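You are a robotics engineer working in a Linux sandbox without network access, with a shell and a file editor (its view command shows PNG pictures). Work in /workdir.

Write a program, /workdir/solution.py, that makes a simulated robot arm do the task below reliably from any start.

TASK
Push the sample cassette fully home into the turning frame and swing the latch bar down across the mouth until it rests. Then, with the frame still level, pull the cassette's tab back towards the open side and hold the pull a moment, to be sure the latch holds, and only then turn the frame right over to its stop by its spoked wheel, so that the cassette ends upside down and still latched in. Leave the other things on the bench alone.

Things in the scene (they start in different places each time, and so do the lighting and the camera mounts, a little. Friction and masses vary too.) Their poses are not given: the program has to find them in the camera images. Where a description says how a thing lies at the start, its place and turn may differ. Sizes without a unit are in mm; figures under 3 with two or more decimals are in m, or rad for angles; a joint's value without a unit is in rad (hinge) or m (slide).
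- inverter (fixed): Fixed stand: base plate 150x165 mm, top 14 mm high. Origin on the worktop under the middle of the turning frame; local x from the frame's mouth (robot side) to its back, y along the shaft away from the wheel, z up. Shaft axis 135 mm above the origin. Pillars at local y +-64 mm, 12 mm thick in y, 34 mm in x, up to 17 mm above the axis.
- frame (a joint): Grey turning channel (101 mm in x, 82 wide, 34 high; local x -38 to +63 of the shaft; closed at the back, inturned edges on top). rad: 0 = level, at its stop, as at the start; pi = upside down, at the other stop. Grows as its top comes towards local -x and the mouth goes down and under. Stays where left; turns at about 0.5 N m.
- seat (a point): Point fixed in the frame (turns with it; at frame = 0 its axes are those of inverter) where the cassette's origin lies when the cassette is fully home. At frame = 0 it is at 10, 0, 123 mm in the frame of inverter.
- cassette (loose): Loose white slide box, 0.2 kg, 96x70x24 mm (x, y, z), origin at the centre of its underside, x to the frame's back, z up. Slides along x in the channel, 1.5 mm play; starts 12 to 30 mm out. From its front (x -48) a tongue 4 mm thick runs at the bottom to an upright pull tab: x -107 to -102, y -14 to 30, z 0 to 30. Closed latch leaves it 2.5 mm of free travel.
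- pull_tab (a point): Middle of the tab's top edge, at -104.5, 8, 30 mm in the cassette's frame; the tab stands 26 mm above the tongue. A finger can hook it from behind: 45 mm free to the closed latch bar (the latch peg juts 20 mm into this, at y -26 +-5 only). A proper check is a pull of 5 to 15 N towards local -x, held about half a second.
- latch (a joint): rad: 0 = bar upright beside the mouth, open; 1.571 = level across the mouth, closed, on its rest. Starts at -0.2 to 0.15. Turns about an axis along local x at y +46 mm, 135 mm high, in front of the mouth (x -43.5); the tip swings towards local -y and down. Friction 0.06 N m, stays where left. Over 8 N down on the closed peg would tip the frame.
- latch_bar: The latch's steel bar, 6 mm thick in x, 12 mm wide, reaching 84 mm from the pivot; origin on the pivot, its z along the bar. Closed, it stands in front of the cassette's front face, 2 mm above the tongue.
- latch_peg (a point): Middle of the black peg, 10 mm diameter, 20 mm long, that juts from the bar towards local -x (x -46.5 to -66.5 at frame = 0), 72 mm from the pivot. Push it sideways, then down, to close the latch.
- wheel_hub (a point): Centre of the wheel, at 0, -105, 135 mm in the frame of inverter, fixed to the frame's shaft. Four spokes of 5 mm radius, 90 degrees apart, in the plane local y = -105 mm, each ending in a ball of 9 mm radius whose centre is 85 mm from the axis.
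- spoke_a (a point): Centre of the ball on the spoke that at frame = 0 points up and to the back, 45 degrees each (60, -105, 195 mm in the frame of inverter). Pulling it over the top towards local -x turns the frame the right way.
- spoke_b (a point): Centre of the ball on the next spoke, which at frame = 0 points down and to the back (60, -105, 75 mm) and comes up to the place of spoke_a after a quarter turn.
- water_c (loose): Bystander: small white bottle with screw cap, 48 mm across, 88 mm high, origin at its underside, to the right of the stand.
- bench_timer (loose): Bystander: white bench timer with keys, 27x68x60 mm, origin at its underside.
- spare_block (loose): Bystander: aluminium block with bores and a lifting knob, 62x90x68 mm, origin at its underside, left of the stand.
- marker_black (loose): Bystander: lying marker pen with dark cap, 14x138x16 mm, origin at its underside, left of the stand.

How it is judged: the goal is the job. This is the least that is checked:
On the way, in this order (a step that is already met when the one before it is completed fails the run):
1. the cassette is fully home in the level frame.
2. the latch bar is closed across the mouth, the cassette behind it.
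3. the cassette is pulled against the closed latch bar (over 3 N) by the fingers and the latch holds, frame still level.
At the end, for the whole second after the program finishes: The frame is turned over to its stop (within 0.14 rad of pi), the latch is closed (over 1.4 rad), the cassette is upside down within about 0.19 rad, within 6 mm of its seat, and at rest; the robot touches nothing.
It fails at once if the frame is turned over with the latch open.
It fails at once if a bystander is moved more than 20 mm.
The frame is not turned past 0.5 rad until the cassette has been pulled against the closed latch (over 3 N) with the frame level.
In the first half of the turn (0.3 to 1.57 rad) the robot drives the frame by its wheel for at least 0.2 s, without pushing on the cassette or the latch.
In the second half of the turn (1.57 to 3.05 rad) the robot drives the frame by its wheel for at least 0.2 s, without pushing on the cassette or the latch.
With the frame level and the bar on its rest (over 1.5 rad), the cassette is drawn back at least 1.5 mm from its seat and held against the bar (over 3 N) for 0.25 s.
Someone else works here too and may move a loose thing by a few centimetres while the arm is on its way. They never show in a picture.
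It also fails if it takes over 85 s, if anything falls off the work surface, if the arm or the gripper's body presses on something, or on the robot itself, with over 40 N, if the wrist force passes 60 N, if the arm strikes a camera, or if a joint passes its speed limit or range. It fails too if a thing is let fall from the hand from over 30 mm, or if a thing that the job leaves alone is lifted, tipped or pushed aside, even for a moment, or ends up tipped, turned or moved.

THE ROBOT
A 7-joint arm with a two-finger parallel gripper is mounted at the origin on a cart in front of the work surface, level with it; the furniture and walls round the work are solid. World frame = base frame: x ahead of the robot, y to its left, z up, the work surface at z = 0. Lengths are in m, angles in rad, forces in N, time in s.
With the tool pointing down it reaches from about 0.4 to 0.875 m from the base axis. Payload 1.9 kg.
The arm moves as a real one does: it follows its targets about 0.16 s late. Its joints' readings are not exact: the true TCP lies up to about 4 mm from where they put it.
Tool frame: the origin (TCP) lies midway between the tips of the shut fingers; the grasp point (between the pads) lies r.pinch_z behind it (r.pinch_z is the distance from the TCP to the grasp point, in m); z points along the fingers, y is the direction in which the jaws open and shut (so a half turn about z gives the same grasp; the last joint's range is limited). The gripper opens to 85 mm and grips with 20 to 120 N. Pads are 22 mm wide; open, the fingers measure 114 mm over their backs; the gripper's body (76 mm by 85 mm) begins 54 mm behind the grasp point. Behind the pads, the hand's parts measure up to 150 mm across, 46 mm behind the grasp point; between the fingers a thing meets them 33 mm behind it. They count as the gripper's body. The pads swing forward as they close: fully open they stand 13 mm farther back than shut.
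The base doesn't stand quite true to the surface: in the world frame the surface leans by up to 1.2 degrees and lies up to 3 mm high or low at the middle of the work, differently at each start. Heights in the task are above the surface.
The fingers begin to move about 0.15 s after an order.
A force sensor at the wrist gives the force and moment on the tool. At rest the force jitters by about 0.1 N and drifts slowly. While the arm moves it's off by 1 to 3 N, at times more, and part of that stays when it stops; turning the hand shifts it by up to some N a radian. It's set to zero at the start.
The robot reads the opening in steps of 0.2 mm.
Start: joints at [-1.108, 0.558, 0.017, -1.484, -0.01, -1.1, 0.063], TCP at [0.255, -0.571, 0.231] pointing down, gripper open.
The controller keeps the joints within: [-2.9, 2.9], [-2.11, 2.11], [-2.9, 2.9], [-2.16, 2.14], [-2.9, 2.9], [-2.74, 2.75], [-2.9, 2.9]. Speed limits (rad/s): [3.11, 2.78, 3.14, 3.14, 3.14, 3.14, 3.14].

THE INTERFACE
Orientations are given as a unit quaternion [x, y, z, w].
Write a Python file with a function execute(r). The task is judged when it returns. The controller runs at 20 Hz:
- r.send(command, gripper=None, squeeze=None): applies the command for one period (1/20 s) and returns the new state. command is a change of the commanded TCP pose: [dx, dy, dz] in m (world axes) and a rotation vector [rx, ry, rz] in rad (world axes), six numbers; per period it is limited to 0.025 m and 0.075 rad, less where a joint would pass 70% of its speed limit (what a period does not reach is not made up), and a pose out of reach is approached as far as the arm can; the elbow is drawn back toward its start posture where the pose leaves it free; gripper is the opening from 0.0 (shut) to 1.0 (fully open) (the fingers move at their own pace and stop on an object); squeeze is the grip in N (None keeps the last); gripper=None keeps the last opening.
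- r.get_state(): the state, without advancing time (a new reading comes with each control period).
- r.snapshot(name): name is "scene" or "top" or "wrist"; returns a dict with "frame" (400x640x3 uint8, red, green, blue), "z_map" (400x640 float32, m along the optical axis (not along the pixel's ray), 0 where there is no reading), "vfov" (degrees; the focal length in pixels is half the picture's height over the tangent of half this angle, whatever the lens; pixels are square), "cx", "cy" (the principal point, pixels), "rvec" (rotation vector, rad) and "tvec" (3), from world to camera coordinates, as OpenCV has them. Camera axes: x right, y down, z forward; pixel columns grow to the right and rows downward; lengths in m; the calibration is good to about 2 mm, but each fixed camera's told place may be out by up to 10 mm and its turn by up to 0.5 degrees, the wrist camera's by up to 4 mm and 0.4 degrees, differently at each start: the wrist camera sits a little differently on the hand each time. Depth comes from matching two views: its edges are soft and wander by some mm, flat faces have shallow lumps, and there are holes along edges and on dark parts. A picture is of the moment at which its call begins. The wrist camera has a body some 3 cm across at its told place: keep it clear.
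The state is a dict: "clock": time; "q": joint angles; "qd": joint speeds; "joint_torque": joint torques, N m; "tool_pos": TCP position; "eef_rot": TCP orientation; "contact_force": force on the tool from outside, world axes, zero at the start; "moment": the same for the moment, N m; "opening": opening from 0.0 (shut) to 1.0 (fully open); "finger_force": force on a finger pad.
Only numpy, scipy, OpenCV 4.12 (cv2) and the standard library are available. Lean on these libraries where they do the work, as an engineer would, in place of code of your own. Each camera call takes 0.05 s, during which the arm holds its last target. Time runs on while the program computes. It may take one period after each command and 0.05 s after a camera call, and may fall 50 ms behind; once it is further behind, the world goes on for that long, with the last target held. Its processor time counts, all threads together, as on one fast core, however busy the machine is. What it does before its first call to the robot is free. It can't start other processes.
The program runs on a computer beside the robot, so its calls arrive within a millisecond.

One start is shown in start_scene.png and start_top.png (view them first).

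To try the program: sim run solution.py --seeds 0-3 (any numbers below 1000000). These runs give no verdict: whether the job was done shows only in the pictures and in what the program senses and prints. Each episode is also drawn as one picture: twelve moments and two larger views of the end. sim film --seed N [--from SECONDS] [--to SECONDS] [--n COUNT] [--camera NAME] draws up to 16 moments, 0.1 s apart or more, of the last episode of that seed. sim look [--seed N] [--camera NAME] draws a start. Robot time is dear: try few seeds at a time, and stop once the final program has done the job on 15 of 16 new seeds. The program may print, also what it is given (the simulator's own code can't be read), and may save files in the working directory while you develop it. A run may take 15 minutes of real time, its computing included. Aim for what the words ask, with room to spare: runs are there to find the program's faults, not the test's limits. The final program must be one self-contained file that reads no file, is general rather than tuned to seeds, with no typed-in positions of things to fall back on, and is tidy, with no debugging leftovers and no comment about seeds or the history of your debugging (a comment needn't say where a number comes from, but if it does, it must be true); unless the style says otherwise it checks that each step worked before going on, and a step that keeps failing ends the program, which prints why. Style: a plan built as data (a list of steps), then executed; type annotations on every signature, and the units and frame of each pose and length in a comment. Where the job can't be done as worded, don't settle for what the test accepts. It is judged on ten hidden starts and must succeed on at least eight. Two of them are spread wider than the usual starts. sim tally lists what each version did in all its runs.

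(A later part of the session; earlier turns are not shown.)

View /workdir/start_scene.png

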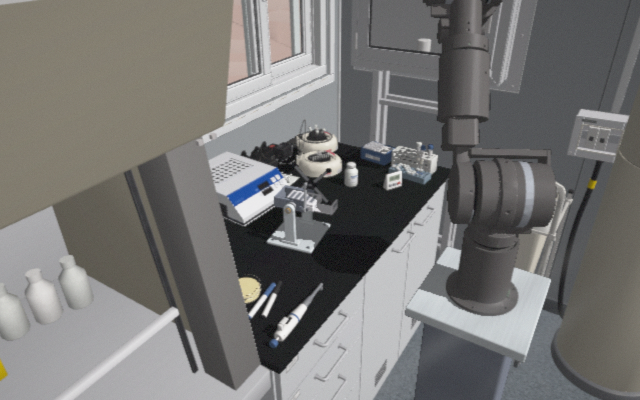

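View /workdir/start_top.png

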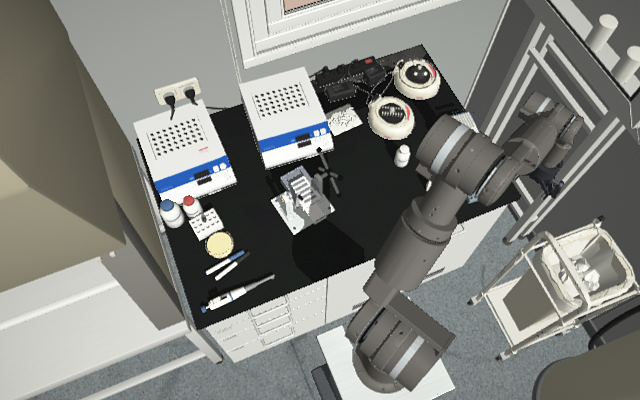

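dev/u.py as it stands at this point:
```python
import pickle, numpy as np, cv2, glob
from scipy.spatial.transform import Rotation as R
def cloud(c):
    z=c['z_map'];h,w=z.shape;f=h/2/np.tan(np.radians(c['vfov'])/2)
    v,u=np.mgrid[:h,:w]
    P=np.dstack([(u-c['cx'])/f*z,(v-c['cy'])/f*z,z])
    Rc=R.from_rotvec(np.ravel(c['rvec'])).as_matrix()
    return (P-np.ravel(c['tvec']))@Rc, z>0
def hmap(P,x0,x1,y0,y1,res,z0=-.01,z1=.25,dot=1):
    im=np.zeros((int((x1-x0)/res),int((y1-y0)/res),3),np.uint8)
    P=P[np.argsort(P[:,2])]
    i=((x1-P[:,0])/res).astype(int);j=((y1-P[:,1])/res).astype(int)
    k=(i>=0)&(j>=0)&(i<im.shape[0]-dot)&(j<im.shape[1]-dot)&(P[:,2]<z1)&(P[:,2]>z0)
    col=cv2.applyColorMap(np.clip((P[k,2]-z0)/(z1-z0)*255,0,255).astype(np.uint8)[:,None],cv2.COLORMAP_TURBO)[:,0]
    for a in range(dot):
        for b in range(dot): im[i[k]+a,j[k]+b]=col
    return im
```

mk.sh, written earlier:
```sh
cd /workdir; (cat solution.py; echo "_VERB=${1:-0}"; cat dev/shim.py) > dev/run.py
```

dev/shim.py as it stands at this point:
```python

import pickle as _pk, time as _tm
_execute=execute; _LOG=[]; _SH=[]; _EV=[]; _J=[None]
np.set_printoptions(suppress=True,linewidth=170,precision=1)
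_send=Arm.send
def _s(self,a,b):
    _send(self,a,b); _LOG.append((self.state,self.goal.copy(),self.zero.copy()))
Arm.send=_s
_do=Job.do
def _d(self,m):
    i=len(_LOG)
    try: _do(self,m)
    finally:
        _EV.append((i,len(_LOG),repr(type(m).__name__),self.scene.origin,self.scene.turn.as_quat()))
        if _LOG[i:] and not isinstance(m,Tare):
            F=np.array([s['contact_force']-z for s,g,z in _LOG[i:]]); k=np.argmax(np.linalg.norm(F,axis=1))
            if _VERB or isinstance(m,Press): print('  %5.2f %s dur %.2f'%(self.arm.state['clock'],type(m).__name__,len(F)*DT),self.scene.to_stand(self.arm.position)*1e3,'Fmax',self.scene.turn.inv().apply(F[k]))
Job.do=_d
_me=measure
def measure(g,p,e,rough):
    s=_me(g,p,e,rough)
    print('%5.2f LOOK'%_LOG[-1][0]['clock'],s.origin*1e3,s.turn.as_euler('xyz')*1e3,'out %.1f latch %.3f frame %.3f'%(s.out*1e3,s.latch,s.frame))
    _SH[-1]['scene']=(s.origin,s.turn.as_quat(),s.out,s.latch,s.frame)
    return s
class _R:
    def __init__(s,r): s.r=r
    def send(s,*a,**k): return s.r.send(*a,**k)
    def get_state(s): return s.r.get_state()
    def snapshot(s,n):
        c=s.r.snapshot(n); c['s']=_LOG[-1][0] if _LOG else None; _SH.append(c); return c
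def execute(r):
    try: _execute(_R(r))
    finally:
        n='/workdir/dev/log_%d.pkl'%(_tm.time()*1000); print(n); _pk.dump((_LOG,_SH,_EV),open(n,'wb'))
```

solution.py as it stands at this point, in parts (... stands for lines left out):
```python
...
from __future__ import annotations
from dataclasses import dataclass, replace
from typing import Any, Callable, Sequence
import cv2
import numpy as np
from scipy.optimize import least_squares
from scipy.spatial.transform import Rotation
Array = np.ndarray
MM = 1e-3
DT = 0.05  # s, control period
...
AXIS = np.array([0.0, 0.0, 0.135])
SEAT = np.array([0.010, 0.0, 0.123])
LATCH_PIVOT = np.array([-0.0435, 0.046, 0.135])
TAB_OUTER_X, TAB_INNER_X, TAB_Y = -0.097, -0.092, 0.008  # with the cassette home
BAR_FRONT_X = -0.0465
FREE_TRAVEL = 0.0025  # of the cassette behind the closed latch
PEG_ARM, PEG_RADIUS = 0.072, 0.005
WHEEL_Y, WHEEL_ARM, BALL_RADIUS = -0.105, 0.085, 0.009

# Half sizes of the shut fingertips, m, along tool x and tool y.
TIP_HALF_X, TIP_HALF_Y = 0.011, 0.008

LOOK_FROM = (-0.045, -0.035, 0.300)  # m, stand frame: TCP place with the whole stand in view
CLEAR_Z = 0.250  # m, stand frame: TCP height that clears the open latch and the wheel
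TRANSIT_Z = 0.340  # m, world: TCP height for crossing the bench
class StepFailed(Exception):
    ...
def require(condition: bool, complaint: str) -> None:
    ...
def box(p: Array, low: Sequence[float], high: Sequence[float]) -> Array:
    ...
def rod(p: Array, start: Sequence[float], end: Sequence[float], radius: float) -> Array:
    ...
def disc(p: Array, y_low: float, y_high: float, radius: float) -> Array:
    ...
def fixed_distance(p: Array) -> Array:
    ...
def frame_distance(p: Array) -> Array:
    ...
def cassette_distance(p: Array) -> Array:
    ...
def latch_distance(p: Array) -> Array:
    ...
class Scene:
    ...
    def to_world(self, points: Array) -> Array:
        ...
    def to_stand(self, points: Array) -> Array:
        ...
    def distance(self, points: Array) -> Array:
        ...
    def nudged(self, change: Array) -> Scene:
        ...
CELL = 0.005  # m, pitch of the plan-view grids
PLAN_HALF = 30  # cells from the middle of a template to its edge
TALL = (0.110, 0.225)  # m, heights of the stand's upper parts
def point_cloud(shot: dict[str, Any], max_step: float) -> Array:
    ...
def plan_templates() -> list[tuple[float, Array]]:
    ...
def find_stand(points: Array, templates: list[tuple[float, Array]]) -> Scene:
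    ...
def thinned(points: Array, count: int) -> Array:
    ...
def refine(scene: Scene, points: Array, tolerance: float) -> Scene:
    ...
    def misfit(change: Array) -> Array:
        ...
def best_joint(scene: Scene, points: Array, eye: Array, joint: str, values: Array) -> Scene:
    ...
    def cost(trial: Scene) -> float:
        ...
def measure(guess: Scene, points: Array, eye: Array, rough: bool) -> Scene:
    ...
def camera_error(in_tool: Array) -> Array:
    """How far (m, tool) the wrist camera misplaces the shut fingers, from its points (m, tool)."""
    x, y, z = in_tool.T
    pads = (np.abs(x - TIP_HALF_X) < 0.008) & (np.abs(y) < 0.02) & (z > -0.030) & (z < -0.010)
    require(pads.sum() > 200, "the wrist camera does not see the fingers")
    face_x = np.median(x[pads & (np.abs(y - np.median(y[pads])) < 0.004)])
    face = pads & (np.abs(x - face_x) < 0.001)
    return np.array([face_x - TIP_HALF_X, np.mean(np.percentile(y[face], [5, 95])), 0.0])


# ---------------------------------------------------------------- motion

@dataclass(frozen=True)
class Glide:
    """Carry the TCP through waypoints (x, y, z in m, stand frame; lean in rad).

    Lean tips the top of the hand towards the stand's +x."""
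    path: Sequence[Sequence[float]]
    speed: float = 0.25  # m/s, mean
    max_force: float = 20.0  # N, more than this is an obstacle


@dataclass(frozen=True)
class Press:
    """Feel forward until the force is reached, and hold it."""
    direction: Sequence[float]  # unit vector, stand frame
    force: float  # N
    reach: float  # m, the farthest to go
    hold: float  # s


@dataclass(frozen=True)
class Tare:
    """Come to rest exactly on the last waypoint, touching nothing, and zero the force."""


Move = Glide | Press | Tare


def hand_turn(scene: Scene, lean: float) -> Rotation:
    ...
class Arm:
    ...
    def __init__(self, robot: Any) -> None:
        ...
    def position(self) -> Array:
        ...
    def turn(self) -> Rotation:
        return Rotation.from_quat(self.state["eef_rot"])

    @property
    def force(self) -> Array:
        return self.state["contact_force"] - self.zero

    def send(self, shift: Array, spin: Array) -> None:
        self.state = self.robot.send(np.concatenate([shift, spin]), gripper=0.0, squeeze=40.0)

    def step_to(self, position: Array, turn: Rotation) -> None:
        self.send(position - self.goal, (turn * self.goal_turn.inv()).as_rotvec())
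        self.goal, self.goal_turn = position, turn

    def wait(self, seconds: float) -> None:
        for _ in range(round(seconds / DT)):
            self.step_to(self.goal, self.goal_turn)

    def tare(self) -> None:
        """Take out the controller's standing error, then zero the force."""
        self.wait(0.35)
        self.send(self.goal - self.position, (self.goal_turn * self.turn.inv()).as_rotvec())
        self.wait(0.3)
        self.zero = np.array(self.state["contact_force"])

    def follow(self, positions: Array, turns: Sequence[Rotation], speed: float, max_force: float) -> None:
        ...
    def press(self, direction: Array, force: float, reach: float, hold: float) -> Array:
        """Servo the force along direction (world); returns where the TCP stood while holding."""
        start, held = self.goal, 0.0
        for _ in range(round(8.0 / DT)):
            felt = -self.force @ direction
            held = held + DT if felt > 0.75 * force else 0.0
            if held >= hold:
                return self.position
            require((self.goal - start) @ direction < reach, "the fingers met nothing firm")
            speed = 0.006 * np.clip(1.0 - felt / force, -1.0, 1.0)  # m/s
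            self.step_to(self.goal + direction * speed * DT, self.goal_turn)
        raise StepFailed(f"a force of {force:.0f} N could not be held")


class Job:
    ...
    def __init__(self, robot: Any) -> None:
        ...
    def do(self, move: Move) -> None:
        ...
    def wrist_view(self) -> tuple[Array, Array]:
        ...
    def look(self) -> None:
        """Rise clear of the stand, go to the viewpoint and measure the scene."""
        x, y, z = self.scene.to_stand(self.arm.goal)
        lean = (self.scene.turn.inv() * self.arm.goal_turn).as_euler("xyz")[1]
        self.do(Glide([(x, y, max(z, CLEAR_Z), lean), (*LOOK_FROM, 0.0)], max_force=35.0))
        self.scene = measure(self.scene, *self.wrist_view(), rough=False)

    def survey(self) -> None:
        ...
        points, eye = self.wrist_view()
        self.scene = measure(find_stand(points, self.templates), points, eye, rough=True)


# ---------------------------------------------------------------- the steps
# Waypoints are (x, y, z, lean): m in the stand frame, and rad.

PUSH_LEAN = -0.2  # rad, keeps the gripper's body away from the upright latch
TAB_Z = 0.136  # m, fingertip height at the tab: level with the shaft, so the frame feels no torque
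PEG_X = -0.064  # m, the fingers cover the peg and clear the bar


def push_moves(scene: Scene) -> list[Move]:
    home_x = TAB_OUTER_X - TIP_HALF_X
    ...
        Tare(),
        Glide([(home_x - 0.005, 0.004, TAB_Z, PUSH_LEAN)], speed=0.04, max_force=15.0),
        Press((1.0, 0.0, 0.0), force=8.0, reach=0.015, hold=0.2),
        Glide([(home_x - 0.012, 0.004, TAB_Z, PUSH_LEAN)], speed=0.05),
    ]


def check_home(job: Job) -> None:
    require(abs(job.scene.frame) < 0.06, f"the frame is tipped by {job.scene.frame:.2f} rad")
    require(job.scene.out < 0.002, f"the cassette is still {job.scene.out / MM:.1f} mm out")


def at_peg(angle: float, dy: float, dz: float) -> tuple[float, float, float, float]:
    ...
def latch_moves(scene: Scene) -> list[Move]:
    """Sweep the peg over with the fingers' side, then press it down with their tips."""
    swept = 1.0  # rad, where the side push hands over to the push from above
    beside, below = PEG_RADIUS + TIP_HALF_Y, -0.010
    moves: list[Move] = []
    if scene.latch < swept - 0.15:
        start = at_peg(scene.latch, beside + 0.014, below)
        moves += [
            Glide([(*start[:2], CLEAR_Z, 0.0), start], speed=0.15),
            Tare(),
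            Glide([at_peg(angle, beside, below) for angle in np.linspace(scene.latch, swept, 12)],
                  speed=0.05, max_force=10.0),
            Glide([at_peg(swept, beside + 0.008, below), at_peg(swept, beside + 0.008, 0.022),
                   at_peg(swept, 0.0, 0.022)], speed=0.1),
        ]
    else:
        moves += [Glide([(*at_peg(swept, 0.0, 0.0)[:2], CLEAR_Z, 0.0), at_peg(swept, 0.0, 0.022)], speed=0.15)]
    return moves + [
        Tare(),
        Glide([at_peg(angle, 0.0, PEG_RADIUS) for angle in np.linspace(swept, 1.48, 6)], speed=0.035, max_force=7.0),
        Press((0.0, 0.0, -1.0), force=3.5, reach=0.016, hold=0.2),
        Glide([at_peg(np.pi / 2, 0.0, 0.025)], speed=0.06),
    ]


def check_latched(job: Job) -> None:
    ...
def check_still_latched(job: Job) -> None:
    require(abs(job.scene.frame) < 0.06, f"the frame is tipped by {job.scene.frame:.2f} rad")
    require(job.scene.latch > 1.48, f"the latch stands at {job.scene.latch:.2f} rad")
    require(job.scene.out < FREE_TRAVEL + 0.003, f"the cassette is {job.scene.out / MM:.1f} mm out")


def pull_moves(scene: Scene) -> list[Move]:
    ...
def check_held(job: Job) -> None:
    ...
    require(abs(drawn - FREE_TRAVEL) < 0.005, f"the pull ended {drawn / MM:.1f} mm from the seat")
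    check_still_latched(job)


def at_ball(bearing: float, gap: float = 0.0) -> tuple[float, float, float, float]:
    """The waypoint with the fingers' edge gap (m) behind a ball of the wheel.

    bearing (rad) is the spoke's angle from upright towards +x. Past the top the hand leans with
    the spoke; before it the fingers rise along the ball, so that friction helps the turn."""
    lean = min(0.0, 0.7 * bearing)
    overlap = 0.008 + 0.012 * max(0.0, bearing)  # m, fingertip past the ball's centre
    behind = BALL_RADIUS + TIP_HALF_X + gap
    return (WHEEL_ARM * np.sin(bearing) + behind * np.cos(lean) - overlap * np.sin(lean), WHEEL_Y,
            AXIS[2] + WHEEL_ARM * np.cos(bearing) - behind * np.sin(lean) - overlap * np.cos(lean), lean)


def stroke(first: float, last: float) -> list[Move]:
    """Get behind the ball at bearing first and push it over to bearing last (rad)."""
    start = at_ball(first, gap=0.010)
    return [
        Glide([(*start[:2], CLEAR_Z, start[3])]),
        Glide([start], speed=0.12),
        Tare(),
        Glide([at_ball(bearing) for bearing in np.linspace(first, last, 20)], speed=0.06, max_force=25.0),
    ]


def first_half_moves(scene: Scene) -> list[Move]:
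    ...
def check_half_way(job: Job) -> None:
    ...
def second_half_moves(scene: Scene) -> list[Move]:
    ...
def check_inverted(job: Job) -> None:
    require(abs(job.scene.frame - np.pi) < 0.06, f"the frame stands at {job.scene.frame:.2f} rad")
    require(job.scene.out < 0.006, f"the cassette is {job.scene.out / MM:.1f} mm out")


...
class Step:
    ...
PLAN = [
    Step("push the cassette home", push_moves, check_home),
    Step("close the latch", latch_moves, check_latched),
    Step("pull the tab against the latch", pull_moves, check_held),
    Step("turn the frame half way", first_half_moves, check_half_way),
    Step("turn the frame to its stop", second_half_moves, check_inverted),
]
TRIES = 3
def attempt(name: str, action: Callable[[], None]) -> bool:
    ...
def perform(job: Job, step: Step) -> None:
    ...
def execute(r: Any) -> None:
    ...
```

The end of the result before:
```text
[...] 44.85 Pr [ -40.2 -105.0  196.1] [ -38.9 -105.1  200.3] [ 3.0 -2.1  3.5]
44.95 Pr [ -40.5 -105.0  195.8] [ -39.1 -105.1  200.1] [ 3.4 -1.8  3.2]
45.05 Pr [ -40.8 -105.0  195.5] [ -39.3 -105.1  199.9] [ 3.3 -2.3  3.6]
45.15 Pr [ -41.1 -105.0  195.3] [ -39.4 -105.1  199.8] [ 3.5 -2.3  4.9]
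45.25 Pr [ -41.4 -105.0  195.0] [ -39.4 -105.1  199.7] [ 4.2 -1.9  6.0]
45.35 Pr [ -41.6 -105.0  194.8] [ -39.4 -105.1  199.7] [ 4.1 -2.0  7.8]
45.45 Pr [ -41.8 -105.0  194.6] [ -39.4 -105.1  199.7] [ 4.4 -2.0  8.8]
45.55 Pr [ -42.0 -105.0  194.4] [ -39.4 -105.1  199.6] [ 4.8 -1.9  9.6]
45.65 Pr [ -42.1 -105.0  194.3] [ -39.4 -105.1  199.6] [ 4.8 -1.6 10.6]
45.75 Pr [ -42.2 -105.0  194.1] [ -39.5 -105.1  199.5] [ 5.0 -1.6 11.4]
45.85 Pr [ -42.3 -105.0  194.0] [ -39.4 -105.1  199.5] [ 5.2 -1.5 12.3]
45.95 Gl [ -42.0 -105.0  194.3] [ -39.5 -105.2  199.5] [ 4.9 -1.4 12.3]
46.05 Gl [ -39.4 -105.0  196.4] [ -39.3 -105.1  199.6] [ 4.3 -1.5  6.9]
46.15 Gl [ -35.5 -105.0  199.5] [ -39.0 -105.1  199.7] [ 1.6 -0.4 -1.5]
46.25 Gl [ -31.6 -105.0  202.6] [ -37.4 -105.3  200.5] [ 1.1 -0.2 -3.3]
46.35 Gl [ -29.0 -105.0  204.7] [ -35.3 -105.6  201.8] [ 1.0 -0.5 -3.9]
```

```bash
cd /workdir/dev; python3 -c "
from u import *
np.set_printoptions(suppress=True,linewidth=170,precision=2)
L,SH,EV=pickle.load(open('log_1799215287202.pkl','rb'))
Q=np.array([s['q'] for s,g,z in L]);print(Q.min(0),Q.max(0))
for i,j,n,o,q in EV:
  s=L[j-1][0];print(round(s['clock'],1),s['tool_pos'],s['q'])
"; cd ..; for s in 4 5 6 7 8 9 10 11 12 13 14 15; do sim look --seed $s --camera top; done > looks.txt; python3 -c "
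import cv2,numpy as np
im=[cv2.resize(cv2.imread(l.split()[-1])[110:310,160:440],None,fx=1.4,fy=1.4) for l in open('looks.txt')]
cv2.imwrite('m.png',np.vstack([np.hstack(im[i:i+4]) for i in (0,4,8)]))"
```

View /workdir/m.png

```text
[-1.11  0.14 -0.54 -2.15 -0.08 -1.32 -0.31] [ 0.5   0.7   0.26 -1.29  0.41 -0.14  0.41]
4.4 [ 0.54 -0.08  0.32] [-0.21  0.32  0.15 -1.63 -0.03 -1.2   0.23]
6.3 [ 0.43 -0.    0.19] [ 0.37  0.27 -0.3  -2.15  0.06 -0.54  0.32]
7.0 [ 0.43 -0.01  0.14] [ 0.46  0.42 -0.44 -2.15  0.3  -0.43  0.1 ]
7.7 [ 0.43 -0.01  0.14] [ 0.47  0.44 -0.45 -2.15  0.34 -0.42  0.06]
9.1 [ 0.47 -0.02  0.14] [ 0.39  0.49 -0.42 -2.05  0.33 -0.46  0.04]
10.6 [ 0.48 -0.02  0.14] [ 0.37  0.5  -0.41 -2.03  0.33 -0.47  0.03]
11.1 [ 0.48 -0.02  0.14] [ 0.38  0.49 -0.41 -2.05  0.33 -0.47  0.03]
12.2 [ 0.52 -0.07  0.29] [ 0.25  0.42 -0.45 -1.63  0.21 -1.11  0.04]
14.3 [0.54 0.03 0.21] [ 0.25  0.49 -0.2  -1.69  0.13 -0.96  0.28]
15.0 [0.54 0.03 0.2 ] [ 0.22  0.49 -0.16 -1.72  0.12 -0.94  0.3 ]
16.8 [ 0.52 -0.04  0.17] [ 0.07  0.49 -0.12 -1.81  0.1  -0.84  0.19]
17.7 [ 0.52 -0.04  0.2 ] [ 0.05  0.45 -0.11 -1.79  0.08 -0.91  0.19]
18.4 [ 0.52 -0.05  0.2 ] [ 0.03  0.45 -0.1  -1.8   0.08 -0.91  0.18]
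20.1 [ 0.51 -0.06  0.15] [-0.    0.5  -0.08 -1.85  0.08 -0.79  0.16]
21.5 [ 0.51 -0.06  0.14] [-0.01  0.51 -0.08 -1.86  0.08 -0.77  0.16]
22.0 [ 0.51 -0.06  0.15] [-0.01  0.49 -0.08 -1.86  0.08 -0.81  0.16]
22.8 [ 0.52 -0.07  0.28] [-0.03  0.36 -0.07 -1.67  0.05 -1.12  0.17]
24.5 [ 0.52 -0.03  0.19] [ 0.04  0.44 -0.06 -1.81  0.04 -0.88  0.24]
25.3 [ 0.52 -0.03  0.14] [ 0.04  0.51 -0.06 -1.86  0.06 -0.77  0.24]
26.0 [ 0.52 -0.03  0.14] [ 0.05  0.52 -0.06 -1.87  0.06 -0.76  0.23]
26.5 [ 0.51 -0.03  0.14] [ 0.05  0.51 -0.06 -1.89  0.07 -0.75  0.23]
28.5 [ 0.5  -0.02  0.14] [ 0.07  0.5  -0.07 -1.9   0.07 -0.73  0.24]
29.1 [ 0.51 -0.03  0.14] [ 0.06  0.51 -0.08 -1.88  0.07 -0.75  0.23]
30.0 [ 0.53 -0.06  0.29] [-0.02  0.36 -0.07 -1.66  0.05 -1.13  0.18]
31.7 [ 0.63 -0.17  0.26] [-0.22  0.59 -0.01 -1.36  0.02 -1.19  0.05]
32.5 [ 0.64 -0.18  0.19] [-0.24  0.67  0.01 -1.4   0.01 -1.06  0.05]
33.2 [ 0.64 -0.18  0.18] [-0.24  0.68  0.02 -1.42  0.01 -1.05  0.05]
35.9 [ 0.52 -0.15  0.2 ] [-0.    0.31 -0.23 -2.15  0.32 -0.16 -0.22]
36.3 [ 0.52 -0.15  0.2 ] [ 0.02  0.32 -0.27 -2.14  0.41 -0.15 -0.31]
37.5 [ 0.53 -0.08  0.3 ] [ 0.17  0.41 -0.38 -1.6   0.18 -1.11  0.04]
39.1 [ 0.63 -0.17  0.26] [-0.14  0.62 -0.15 -1.32  0.11 -1.2  -0.01]
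40.0 [ 0.64 -0.18  0.18] [-0.18  0.7  -0.09 -1.37  0.09 -1.08 -0.  ]
40.6 [ 0.64 -0.18  0.17] [-0.2   0.7  -0.06 -1.39  0.06 -1.05  0.02]
43.2 [ 0.52 -0.15  0.2 ] [-0.04  0.31 -0.19 -2.13  0.15 -0.22 -0.05]
45.9 [ 0.51 -0.14  0.2 ] [ 0.01  0.32 -0.24 -2.14  0.29 -0.17 -0.18]
46.4 [ 0.52 -0.15  0.2 ] [ 0.01  0.32 -0.24 -2.14  0.3  -0.16 -0.19]
47.5 [ 0.53 -0.08  0.3 ] [ 0.12  0.38 -0.29 -1.62  0.14 -1.11  0.08]
```

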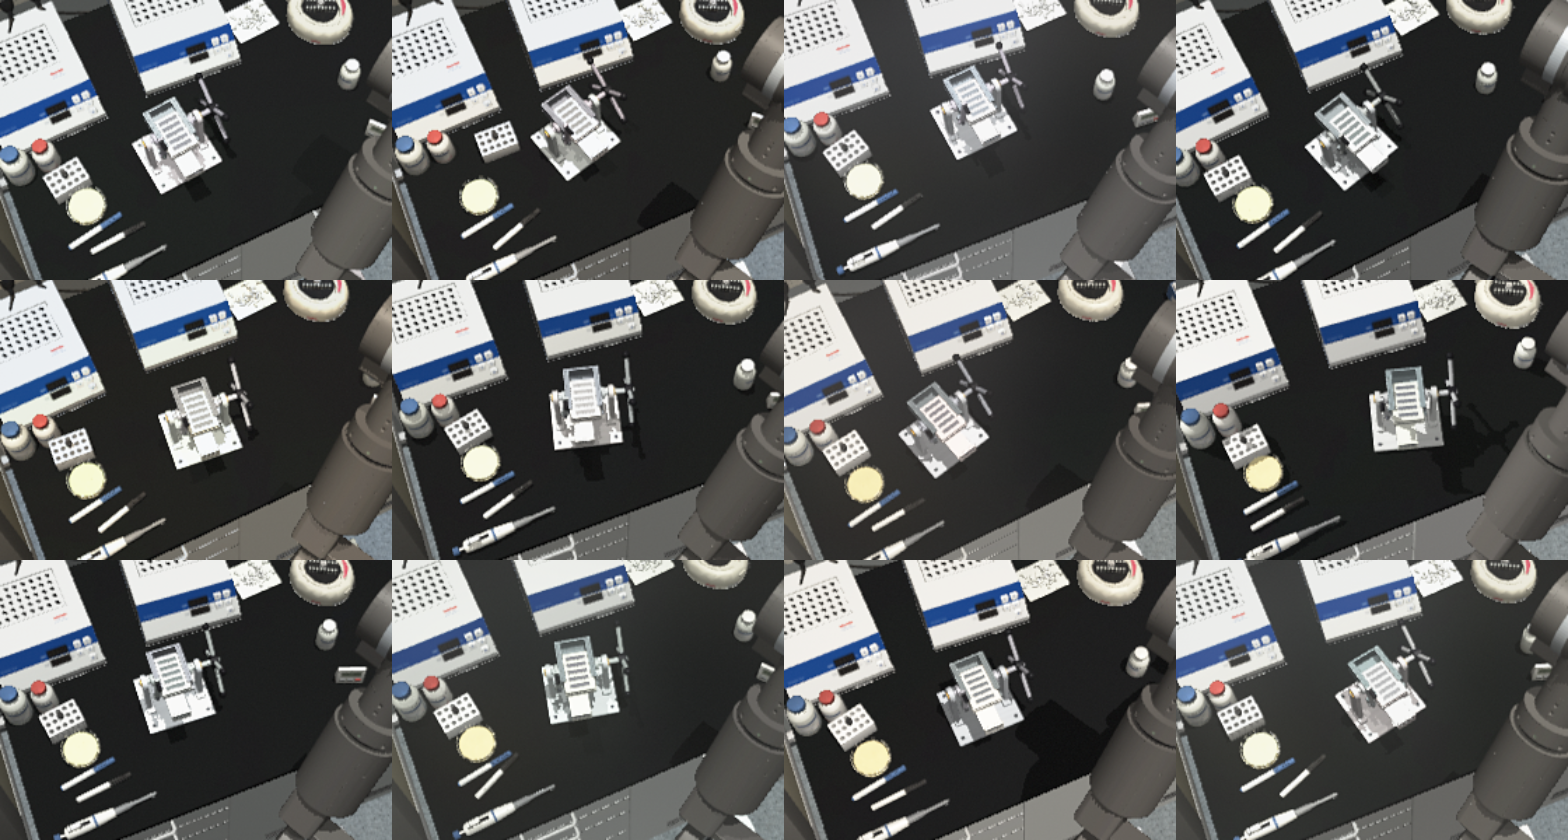

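```bash
cd /workdir; python3 - <<'E'
s=open('solution.py').read()
def rep(a,b):
    global s
    assert s.count(a)==1,(a,s.count(a)); s=s.replace(a,b)
rep('''        """Take out the controller's standing error, then zero the force."""
        self.wait(0.35)
        self.send(self.goal - self.position, (self.goal_turn * self.turn.inv()).as_rotvec())
        self.wait(0.3)
        self.zero = np.array(self.state["contact_force"])
''','''        """Come to rest and zero the force; if the controller cut a move short, go on from there."""
        self.wait(0.5)
        if np.linalg.norm(self.goal - self.position) > 0.006 or (self.goal_turn * self.turn.inv()).magnitude() > 0.03:
            self.goal, self.goal_turn = self.position, self.turn
        self.zero = np.array(self.state["contact_force"])
''')
rep('''    def send(self, shift: Array, spin: Array) -> None:
        self.state = self.robot.send(np.concatenate([shift, spin]), gripper=0.0, squeeze=40.0)

    def step_to(self, position: Array, turn: Rotation) -> None:
        self.send(position - self.goal, (turn * self.goal_turn.inv()).as_rotvec())
''','''    def step_to(self, position: Array, turn: Rotation) -> None:
        change = np.concatenate([position - self.goal, (turn * self.goal_turn.inv()).as_rotvec()])
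        self.state = self.robot.send(change, gripper=0.0, squeeze=40.0)
''')
rep('"""Come to rest exactly on the last waypoint, touching nothing, and zero the force."""','"""Come to rest, touching nothing, and zero the force."""')
rep("speed = 0.006 * np.clip(1.0 - felt / force, -1.0, 1.0)  # m/s","speed = np.clip(0.0007 * (force - felt), -0.006, 0.006)  # m/s, slow enough for the arm's lag")
rep("round(8.0 / DT)","round(10.0 / DT)")
a=s.index("PUSH_LEAN =");b=s.index("def check_home")
s=s[:a]+'''PUSH_Y, PUSH_Z = 0.004, 0.143  # m, fingertips on the tab; the gripper's body passes over the open latch's peg
PULL_Z = 0.136  # m, fingertips behind the tab, clear of the tongue
PEG_X = -0.064  # m, the fingers cover the peg and clear the bar


def push_moves(scene: Scene) -> list[Move]:
    home_x = TAB_OUTER_X - TIP_HALF_X
    start_x = home_x - scene.out - 0.035  # room for a cassette that was moved since the picture
    lean = 0.12  # spares the elbow this close to the robot
    return [
        Glide([(start_x, PUSH_Y, CLEAR_Z, lean), (start_x, PUSH_Y, 0.180, lean)]),
        Glide([(start_x, PUSH_Y, PUSH_Z, lean)], speed=0.08, max_force=12.0),
        Tare(),
        Glide([(home_x - 0.005, PUSH_Y, PUSH_Z, 0.0)], speed=0.04, max_force=15.0),
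        Press((1.0, 0.0, 0.0), force=8.0, reach=0.015, hold=0.2),
        Glide([(home_x - 0.012, PUSH_Y, PUSH_Z, 0.0)], speed=0.05),
    ]


'''+s[b:]
s=s.replace("TAB_Z","PULL_Z")
rep("job.scene.out < 0.002,","job.scene.out < FREE_TRAVEL,")
rep("force=3.5, reach=0.016, hold=0.2","force=3.2, reach=0.016, hold=0.2")
rep("job.scene.latch > 1.48","job.scene.latch > 1.51")
rep("hold=0.7","hold=0.6")
a=s.index('    bearing (rad) is');b=s.index("def stroke")
s=s[:a]+'''    bearing (rad) is the spoke's angle from upright towards +x. Up to the top the fingers rise
    along the ball, so that friction helps the turn; well past it their tips bear on the spoke."""
    overlap = 0.008 + 0.012 * max(0.0, bearing)  # m, fingertips below the ball's centre
    behind = BALL_RADIUS
    if bearing < 0.0:
        behind = max(behind, (SPOKE_RADIUS - overlap * np.sin(bearing)) / np.cos(bearing))
    return (WHEEL_ARM * np.sin(bearing) + behind + TIP_HALF_X + gap, WHEEL_Y,
            AXIS[2] + WHEEL_ARM * np.cos(bearing) - overlap, 0.0)


'''+s[b:]
rep("WHEEL_Y, WHEEL_ARM, BALL_RADIUS = -0.105, 0.085, 0.009","WHEEL_Y, WHEEL_ARM, BALL_RADIUS, SPOKE_RADIUS = -0.105, 0.085, 0.009, 0.005")
rep("CLEAR_Z, start[3])","CLEAR_Z, 0.0)")
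rep('''    require(job.scene.out < 0.006,''','''    require(job.scene.latch > 1.45, f"the latch stands at {job.scene.latch:.2f} rad")
    require(job.scene.out < 0.006,''')
rep('''        lean = (self.scene.turn.inv() * self.arm.goal_turn).as_euler("xyz")[1]
''','')
rep("max(z, CLEAR_Z), lean)","max(z, CLEAR_Z), 0.0)")
open('solution.py','w').write(s)
t=open('dev/shim.py').read().replace("Arm.send","Arm.step_to")
t=t.replace("n='/workdir","Q=np.array([s['q'] for s,g,z in _LOG]);print('q4min %.2f q6max %.2f'%(Q[:,3].min(),Q[:,5].max()));n='/workdir")
open('dev/shim.py','w').write(t)
E
sh dev/mk.sh 1; sim run dev/run.py --seeds 1-3
```

```text
seed 1: ran (52.01 s, 0.66 s of it while the program computed)
  peaks (forces smoothed over 0.04 s; joint_speed as a share of its limit): {'wrist_N': 22.02, 'joint_speed': 0.21}
  printed:
     3.95 LOOK [593.6  57.9   0.6] [  -3.4   21.4 -252.1] out 14.2 latch -0.051 frame 0.005
       4.57 Glide dur 0.40 [-44.7 -29.5 320.1] Fmax [1.5 0.8 1.8]
     5.07 LOOK [593.3  56.6   0.4] [  -6.1   21.7 -251. ] out 14.5 latch -0.054 frame 0.003
       6.22 Glide dur 1.00 [-156.8    4.6  198.9] Fmax [2.4 0.8 0.3]
       6.92 Glide dur 0.70 [-157.6    3.6  149.1] Fmax [ 0.4  0.5 -1.9]
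       8.77 Glide dur 1.35 [-115.1    3.7  143.8] Fmax [-1.1  1.3  0.1]
      10.17 Press dur 1.40 [-108.     3.4  143.9] Fmax [-7.4 -0.6  6.8]
      10.67 Glide dur 0.50 [-114.5    4.9  143.3] Fmax [-7.4 -0.6  6.7]
      11.72 Glide dur 1.05 [-62.1 -27.  293.5] Fmax [-2.2  3.5  1.3]
    12.22 LOOK [593.2  56.6   0.3] [  -6.6   20.8 -250.1] out -0.2 latch -0.038 frame 0.002
      13.75 Glide dur 1.40 [-64.2  76.2 204.7] Fmax [-0.7 -1.5  0.7]
      16.25 Glide dur 2.00 [-63.8  -0.8 166.5] Fmax [ 0.5 -1.2  1.4]
      17.10 Glide dur 0.85 [-62.6  -2.8 198.2] Fmax [-0.5 -0.4 -1.1]
      19.30 Glide dur 1.70 [-63.8 -25.6 148.9] Fmax [-0.8 -2.6  2.4]
      26.10 Press dur 6.80 [-63.8 -25.7 136.5] Fmax [1.6 0.8 3.9]
      26.75 Glide dur 0.65 [-65.9 -25.7 155.5] Fmax [3.  1.5 3.7]
      27.55 Glide dur 0.80 [-51.  -33.5 285.7] Fmax [ 0.9 -1.2  0.7]
    28.05 LOOK [593.2  56.8   0.4] [  -5.2   21.6 -249. ] out 0.0 latch 1.577 frame 0.003
      29.04 Glide dur 0.85 [-65.    6.7 191.8] Fmax [ 1.1 -2.   1.4]
      29.84 Glide dur 0.80 [-69.2   7.8 140.7] Fmax [ 0.2 -0.9 -1.2]
      30.89 Glide dur 0.55 [-77.5   7.4 134.4] Fmax [ 0.6 -0.1  0.1]
      32.69 Press dur 1.80 [-83.6   7.8 137.5] Fmax [ 9.6  0.8 -3.7]
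      33.24 Glide dur 0.55 [-76.1   7.3 137.9] Fmax [10.8  0.5 -3.5]
      34.19 Glide dur 0.95 [-51.6 -22.5 286.5] Fmax [0.  2.  0.6]
    34.69 LOOK [592.9  56.6   0.3] [  -5.5   22.2 -249.4] out 1.7 latch 1.573 frame 0.003
      35.65 Glide dur 0.85 [ 76.1 -98.9 255.3] Fmax [ 1.7 -1.3  0.6]
      36.50 Glide dur 0.85 [  90.1 -105.4  186.3] Fmax [ 1.2 -1.   0.9]
      39.60 Glide dur 2.60 [ -32.4 -105.9  191.5] Fmax [ 1.1  1.  10.5]
      40.05 Glide dur 0.45 [ -30.6 -105.2  189.3] Fmax [ 1.   1.1 10.6]
      40.90 Glide dur 0.85 [-40.6 -52.1 289. ] Fmax [ 0.1 -1.6 -0.8]
    41.40 LOOK [592.8  56.4   0.1] [  -6.8   21.5 -247.9] out 1.7 latch 1.573 frame 1.479
      42.40 Glide dur 0.90 [ 82.  -98.  254.5] Fmax [ 2.  -0.2  0.6]
      43.30 Glide dur 0.90 [  95.5 -103.4  178.8] Fmax [ 1.5 -0.8 -0.6]
      46.50 Glide dur 2.70 [ -29.8 -106.6  194.4] Fmax [ 5.3 -3.3  7.6]
      48.70 Press dur 2.20 [ -39.1 -106.3  185.6] Fmax [-0.9 -0.8 22. ]
      49.20 Glide dur 0.50 [ -30.7 -105.6  187.1] Fmax [-1.  -0.6 22.6]
      50.05 Glide dur 0.85 [-40.4 -50.6 289. ] Fmax [ 0.9 -2.7 -0.6]
    50.55 LOOK [592.4  56.2  -0.7] [ -11.9   26.7 -249.2] out 3.1 latch 1.579 frame 3.146
    done: the cassette is latched in and upside down
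    q4min -1.94 q6max -0.78
    /workdir/dev/log_1799215514884.pkl
seed 2: ran (56.42 s, 0.62 s of it while the program computed)
  peaks (forces smoothed over 0.04 s; joint_speed as a share of its limit): {'wrist_N': 21.24, 'joint_speed': 0.21}
  printed:
     4.10 LOOK [573.6 123.9  -1.1] [  15.1   -0.5 -238. ] out 27.2 latch 0.075 frame -0.000
       4.83 Glide dur 0.50 [-34.3 -31.1 319.6] Fmax [1.  0.4 2.3]
     5.33 LOOK [573.5 123.   -0.9] [  13.1   -1.5 -238.6] out 27.1 latch 0.096 frame -0.002
       6.52 Glide dur 1.05 [-170.1    4.5  198.2] Fmax [ 0.4 -2.1 -0.1]
       7.22 Glide dur 0.70 [-170.2    3.5  149.1] Fmax [ 0.6  0.2 -1.5]
       9.37 Glide dur 1.65 [-114.8    3.7  143.9] Fmax [-0.6  0.5  1.1]
      10.72 Press dur 1.35 [-108.3    3.5  143.8] Fmax [-7.3 -0.9  6.3]
      11.22 Glide dur 0.50 [-114.5    5.3  143.2] Fmax [-7.5 -1.2  6.5]
      12.27 Glide dur 1.05 [-63.1 -24.9 293.2] Fmax [-0.9  1.4  2.2]
    12.77 LOOK [574.  122.8  -0.9] [  12.8   -3.2 -236.8] out 25.9 latch 0.096 frame 3.138
    push the cassette home, try 1: the frame is tipped by 3.14 rad
      13.87 Glide dur 1.05 [-164.7    2.1  199.8] Fmax [-0.2 -0.2 -2. ]
      14.57 Glide dur 0.70 [-168.9    3.6  149.1] Fmax [1.2 0.1 0.5]
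      16.67 Glide dur 1.60 [-114.8    3.7  143.9] Fmax [0.2 0.9 0.6]
      17.82 Press dur 1.15 [-108.7    3.3  143.9] Fmax [-10.2   3.9   6.5]
      18.27 Glide dur 0.45 [-110.6    4.   143.3] Fmax [-10.3   3.9   6.5]
      19.32 Glide dur 1.05 [-61.1 -28.3 293.9] Fmax [ 0.8  1.2 -1.8]
    19.82 LOOK [574.5 122.8  -1. ] [  11.9   -3.1 -243. ] out 1.2 latch 0.092 frame -0.003
      21.28 Glide dur 1.35 [-62.4  66.  205.8] Fmax [0.3 1.5 1. ]
      23.58 Glide dur 1.80 [-63.7  -1.  166.9] Fmax [-0.8  2.3 -0.6]
      24.43 Glide dur 0.85 [-61.9  -1.8 199.2] Fmax [-0.2 -0.5 -1.5]
      26.63 Glide dur 1.70 [-63.9 -25.8 148.9] Fmax [-0.8 -1.   1.3]
      30.43 Press dur 3.80 [-63.9 -25.7 141.2] Fmax [-0.2 -1.1  4.3]
      30.98 Glide dur 0.55 [-67.4 -27.6 153.8] Fmax [-0.2 -1.2  4.6]
      31.78 Glide dur 0.80 [-52.5 -29.5 285.3] Fmax [ 1.  -1.2 -0.3]
    32.28 LOOK [574.2 122.8  -0.9] [  12.5   -1.8 -245.6] out 1.3 latch 1.583 frame -0.003
      33.27 Glide dur 0.85 [-64.7   6.4 191. ] Fmax [-0.7 -1.7  0.2]
      34.07 Glide dur 0.80 [-69.3   7.9 140.7] Fmax [ 0.7 -0.9 -0.4]
      35.12 Glide dur 0.55 [-77.6   7.4 134.3] Fmax [ 0.2 -0.5  0.5]
      37.12 Press dur 2.00 [-84.7   8.  137.5] Fmax [ 9.8  1.3 -3.4]
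      37.72 Glide dur 0.60 [-74.7   6.4 137.8] Fmax [ 9.8  1.3 -3.5]
      38.67 Glide dur 0.95 [-53.3 -18.7 286.3] Fmax [0.2 1.7 1.2]
    39.17 LOOK [573.9 122.9  -0.9] [  11.9   -4.3 -238.9] out 2.9 latch 1.575 frame -0.003
      40.17 Glide dur 0.85 [  76.7 -100.9  256.2] Fmax [-0.3 -1.3  1. ]
      41.02 Glide dur 0.85 [  90.4 -105.2  185.7] Fmax [ 1.1 -0.9  0.3]
      44.12 Glide dur 2.60 [ -30.5 -105.4  191.9] Fmax [ 2.5  0.2 11.2]
      44.58 Glide dur 0.45 [ -29.3 -104.6  189.3] Fmax [ 0.4  0.4 12.2]
      45.42 Glide dur 0.85 [-39.8 -53.4 289.2] Fmax [-1.8 -0.9  0.7]
    45.92 LOOK [573.4 122.4  -1. ] [  12.4   -0.2 -239.2] out 2.9 latch 1.575 frame 1.495
      46.88 Glide dur 0.90 [ 81.3 -98.2 254.5] Fmax [ 0.6 -1.  -1.3]
      47.73 Glide dur 0.85 [  94.7 -105.4  180.9] Fmax [ 2.  -0.8 -0.5]
      50.88 Glide dur 2.65 [ -28.3 -105.6  194.8] Fmax [ 1.6  0.9 10.1]
      53.12 Press dur 2.25 [ -36.4 -105.6  187.3] Fmax [-0.3  0.2 21. ]
      53.62 Glide dur 0.50 [ -29.9 -104.6  187.9] Fmax [-0.5  1.2 21.5]
      54.48 Glide dur 0.85 [-39.9 -52.1 289.1] Fmax [-0.8 -0.9  0.9]
    54.98 LOOK [573.4 122.5  -2. ] [   7.2    2.1 -244.4] out 2.8 latch 1.583 frame 3.137
    done: the cassette is latched in and upside down
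    q4min -2.01 q6max -0.72
    /workdir/dev/log_1799215519975.pkl
seed 3: ran (52.41 s, 0.61 s of it while the program computed)
  peaks (forces smoothed over 0.04 s; joint_speed as a share of its limit): {'wrist_N': 20.98, 'joint_speed': 0.22}
  printed:
     3.90 LOOK [574.4  96.2   1. ] [  6.  -15.7 122.5] out 23.3 latch 0.167 frame 0.003
       4.66 Glide dur 0.50 [-37.4 -39.9 319.2] Fmax [ 0.2 -0.6  1.7]
     5.16 LOOK [575.1  96.2   1. ] [  6.7 -16.5 122.7] out 24.4 latch 0.155 frame 0.003
       6.34 Glide dur 1.05 [-166.4    4.   197.9] Fmax [-1.9 -0.1  1.8]
       7.04 Glide dur 0.70 [-167.6    3.6  149.1] Fmax [0.  0.5 1.1]
       9.14 Glide dur 1.60 [-114.9    3.7  143.9] Fmax [-0.8 -0.6  0.5]
      10.54 Press dur 1.40 [-108.5    3.4  143.8] Fmax [-7.4 -0.4  4.9]
      11.04 Glide dur 0.50 [-114.     4.1  143.4] Fmax [-7.6 -0.4  4.8]
      12.09 Glide dur 1.05 [-61.5 -26.2 293.2] Fmax [-0.6  2.2 -0.3]
    12.59 LOOK [574.2  95.7   1. ] [  5.3 -15.7 122.7] out 0.3 latch 0.100 frame 0.003
      14.07 Glide dur 1.35 [-63.8  66.  205. ] Fmax [ 1.2 -1.4  1.9]
      16.38 Glide dur 1.80 [-64.1  -0.7 166.4] Fmax [1.  0.4 1.7]
      17.23 Glide dur 0.85 [-64.8  -5.2 196.3] Fmax [ 0.  -0.1 -1.8]
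      19.43 Glide dur 1.70 [-64.1 -26.  148.9] Fmax [ 0.1 -1.8  2.1]
      26.73 Press dur 7.30 [-63.9 -26.2 136.5] Fmax [-0.5  1.6  4.1]
      27.38 Glide dur 0.65 [-65.9 -26.2 155.6] Fmax [-0.6  1.7  4.4]
      28.18 Glide dur 0.80 [-51.2 -32.2 285.8] Fmax [ 1.1  0.2 -1.8]
    28.68 LOOK [574.5  95.3   1. ] [  4.5 -16.7 126.4] out 0.5 latch 1.576 frame 0.001
      29.64 Glide dur 0.85 [-65.1   3.6 192.8] Fmax [-0.7  0.9  2.3]
      30.44 Glide dur 0.80 [-69.3   8.2 140.6] Fmax [ 0.5 -1.1  0.5]
      31.49 Glide dur 0.55 [-77.8   7.5 134.4] Fmax [ 0.5 -0.2 -0.6]
      33.29 Press dur 1.80 [-83.6   7.8 137.5] Fmax [10.  -0.5 -3.4]
      33.84 Glide dur 0.55 [-76.    8.5 137.8] Fmax [10.5 -0.4 -3.6]
      34.79 Glide dur 0.95 [-50.8 -21.7 286.5] Fmax [ 0.5 -0.5 -1.9]
    35.29 LOOK [574.3  95.7   1. ] [  6.5 -17.5 123.1] out 2.0 latch 1.577 frame -0.000
      36.27 Glide dur 0.85 [ 75.4 -98.3 256.3] Fmax [ 1.4 -0.2 -0.1]
      37.12 Glide dur 0.85 [  90.2 -105.3  186. ] Fmax [ 1.7 -0.4 -0.6]
      40.22 Glide dur 2.60 [ -32.9 -108.2  191.4] Fmax [7.3 6.5 2.7]
      40.67 Glide dur 0.45 [ -31.7 -108.2  188.7] Fmax [ 0.9 -2.2 10.1]
      41.52 Glide dur 0.85 [-41.3 -47.1 289.6] Fmax [-1.8 -1.7 -0.5]
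    42.02 LOOK [574.1  95.3   0.7] [  3.4 -15.9 125.9] out 2.0 latch 1.577 frame 1.493
      42.97 Glide dur 0.90 [ 80.7 -97.6 256. ] Fmax [-1.2  1.1  1.2]
      43.87 Glide dur 0.90 [  94.9 -104.4  179.8] Fmax [ 0.8 -1.  -0.5]
      47.02 Glide dur 2.65 [ -30.1 -108.8  193.7] Fmax [7.9 6.3 2.1]
      49.12 Press dur 2.10 [ -39.  -108.3  185.5] Fmax [ 0.8 -1.5 20.2]
      49.62 Glide dur 0.50 [ -31.2 -108.8  187.7] Fmax [ 1.1 -1.5 21. ]
      50.47 Glide dur 0.85 [-40.8 -47.6 289.7] Fmax [ 0.2 -0.8 -2.3]
    50.97 LOOK [573.6  94.8  -0.1] [  0.5 -10.4 121.3] out 2.0 latch 1.584 frame 3.143
    done: the cassette is latched in and upside down
    q4min -2.07 q6max -0.68
    /workdir/dev/log_1799215514432.pkl
seed 1 drawn, picture: /workdir/pics/film_7_1.png
seed 2 drawn, picture: /workdir/pics/film_7_2.png
seed 3 drawn, picture: /workdir/pics/film_7_3.png
3 run
```

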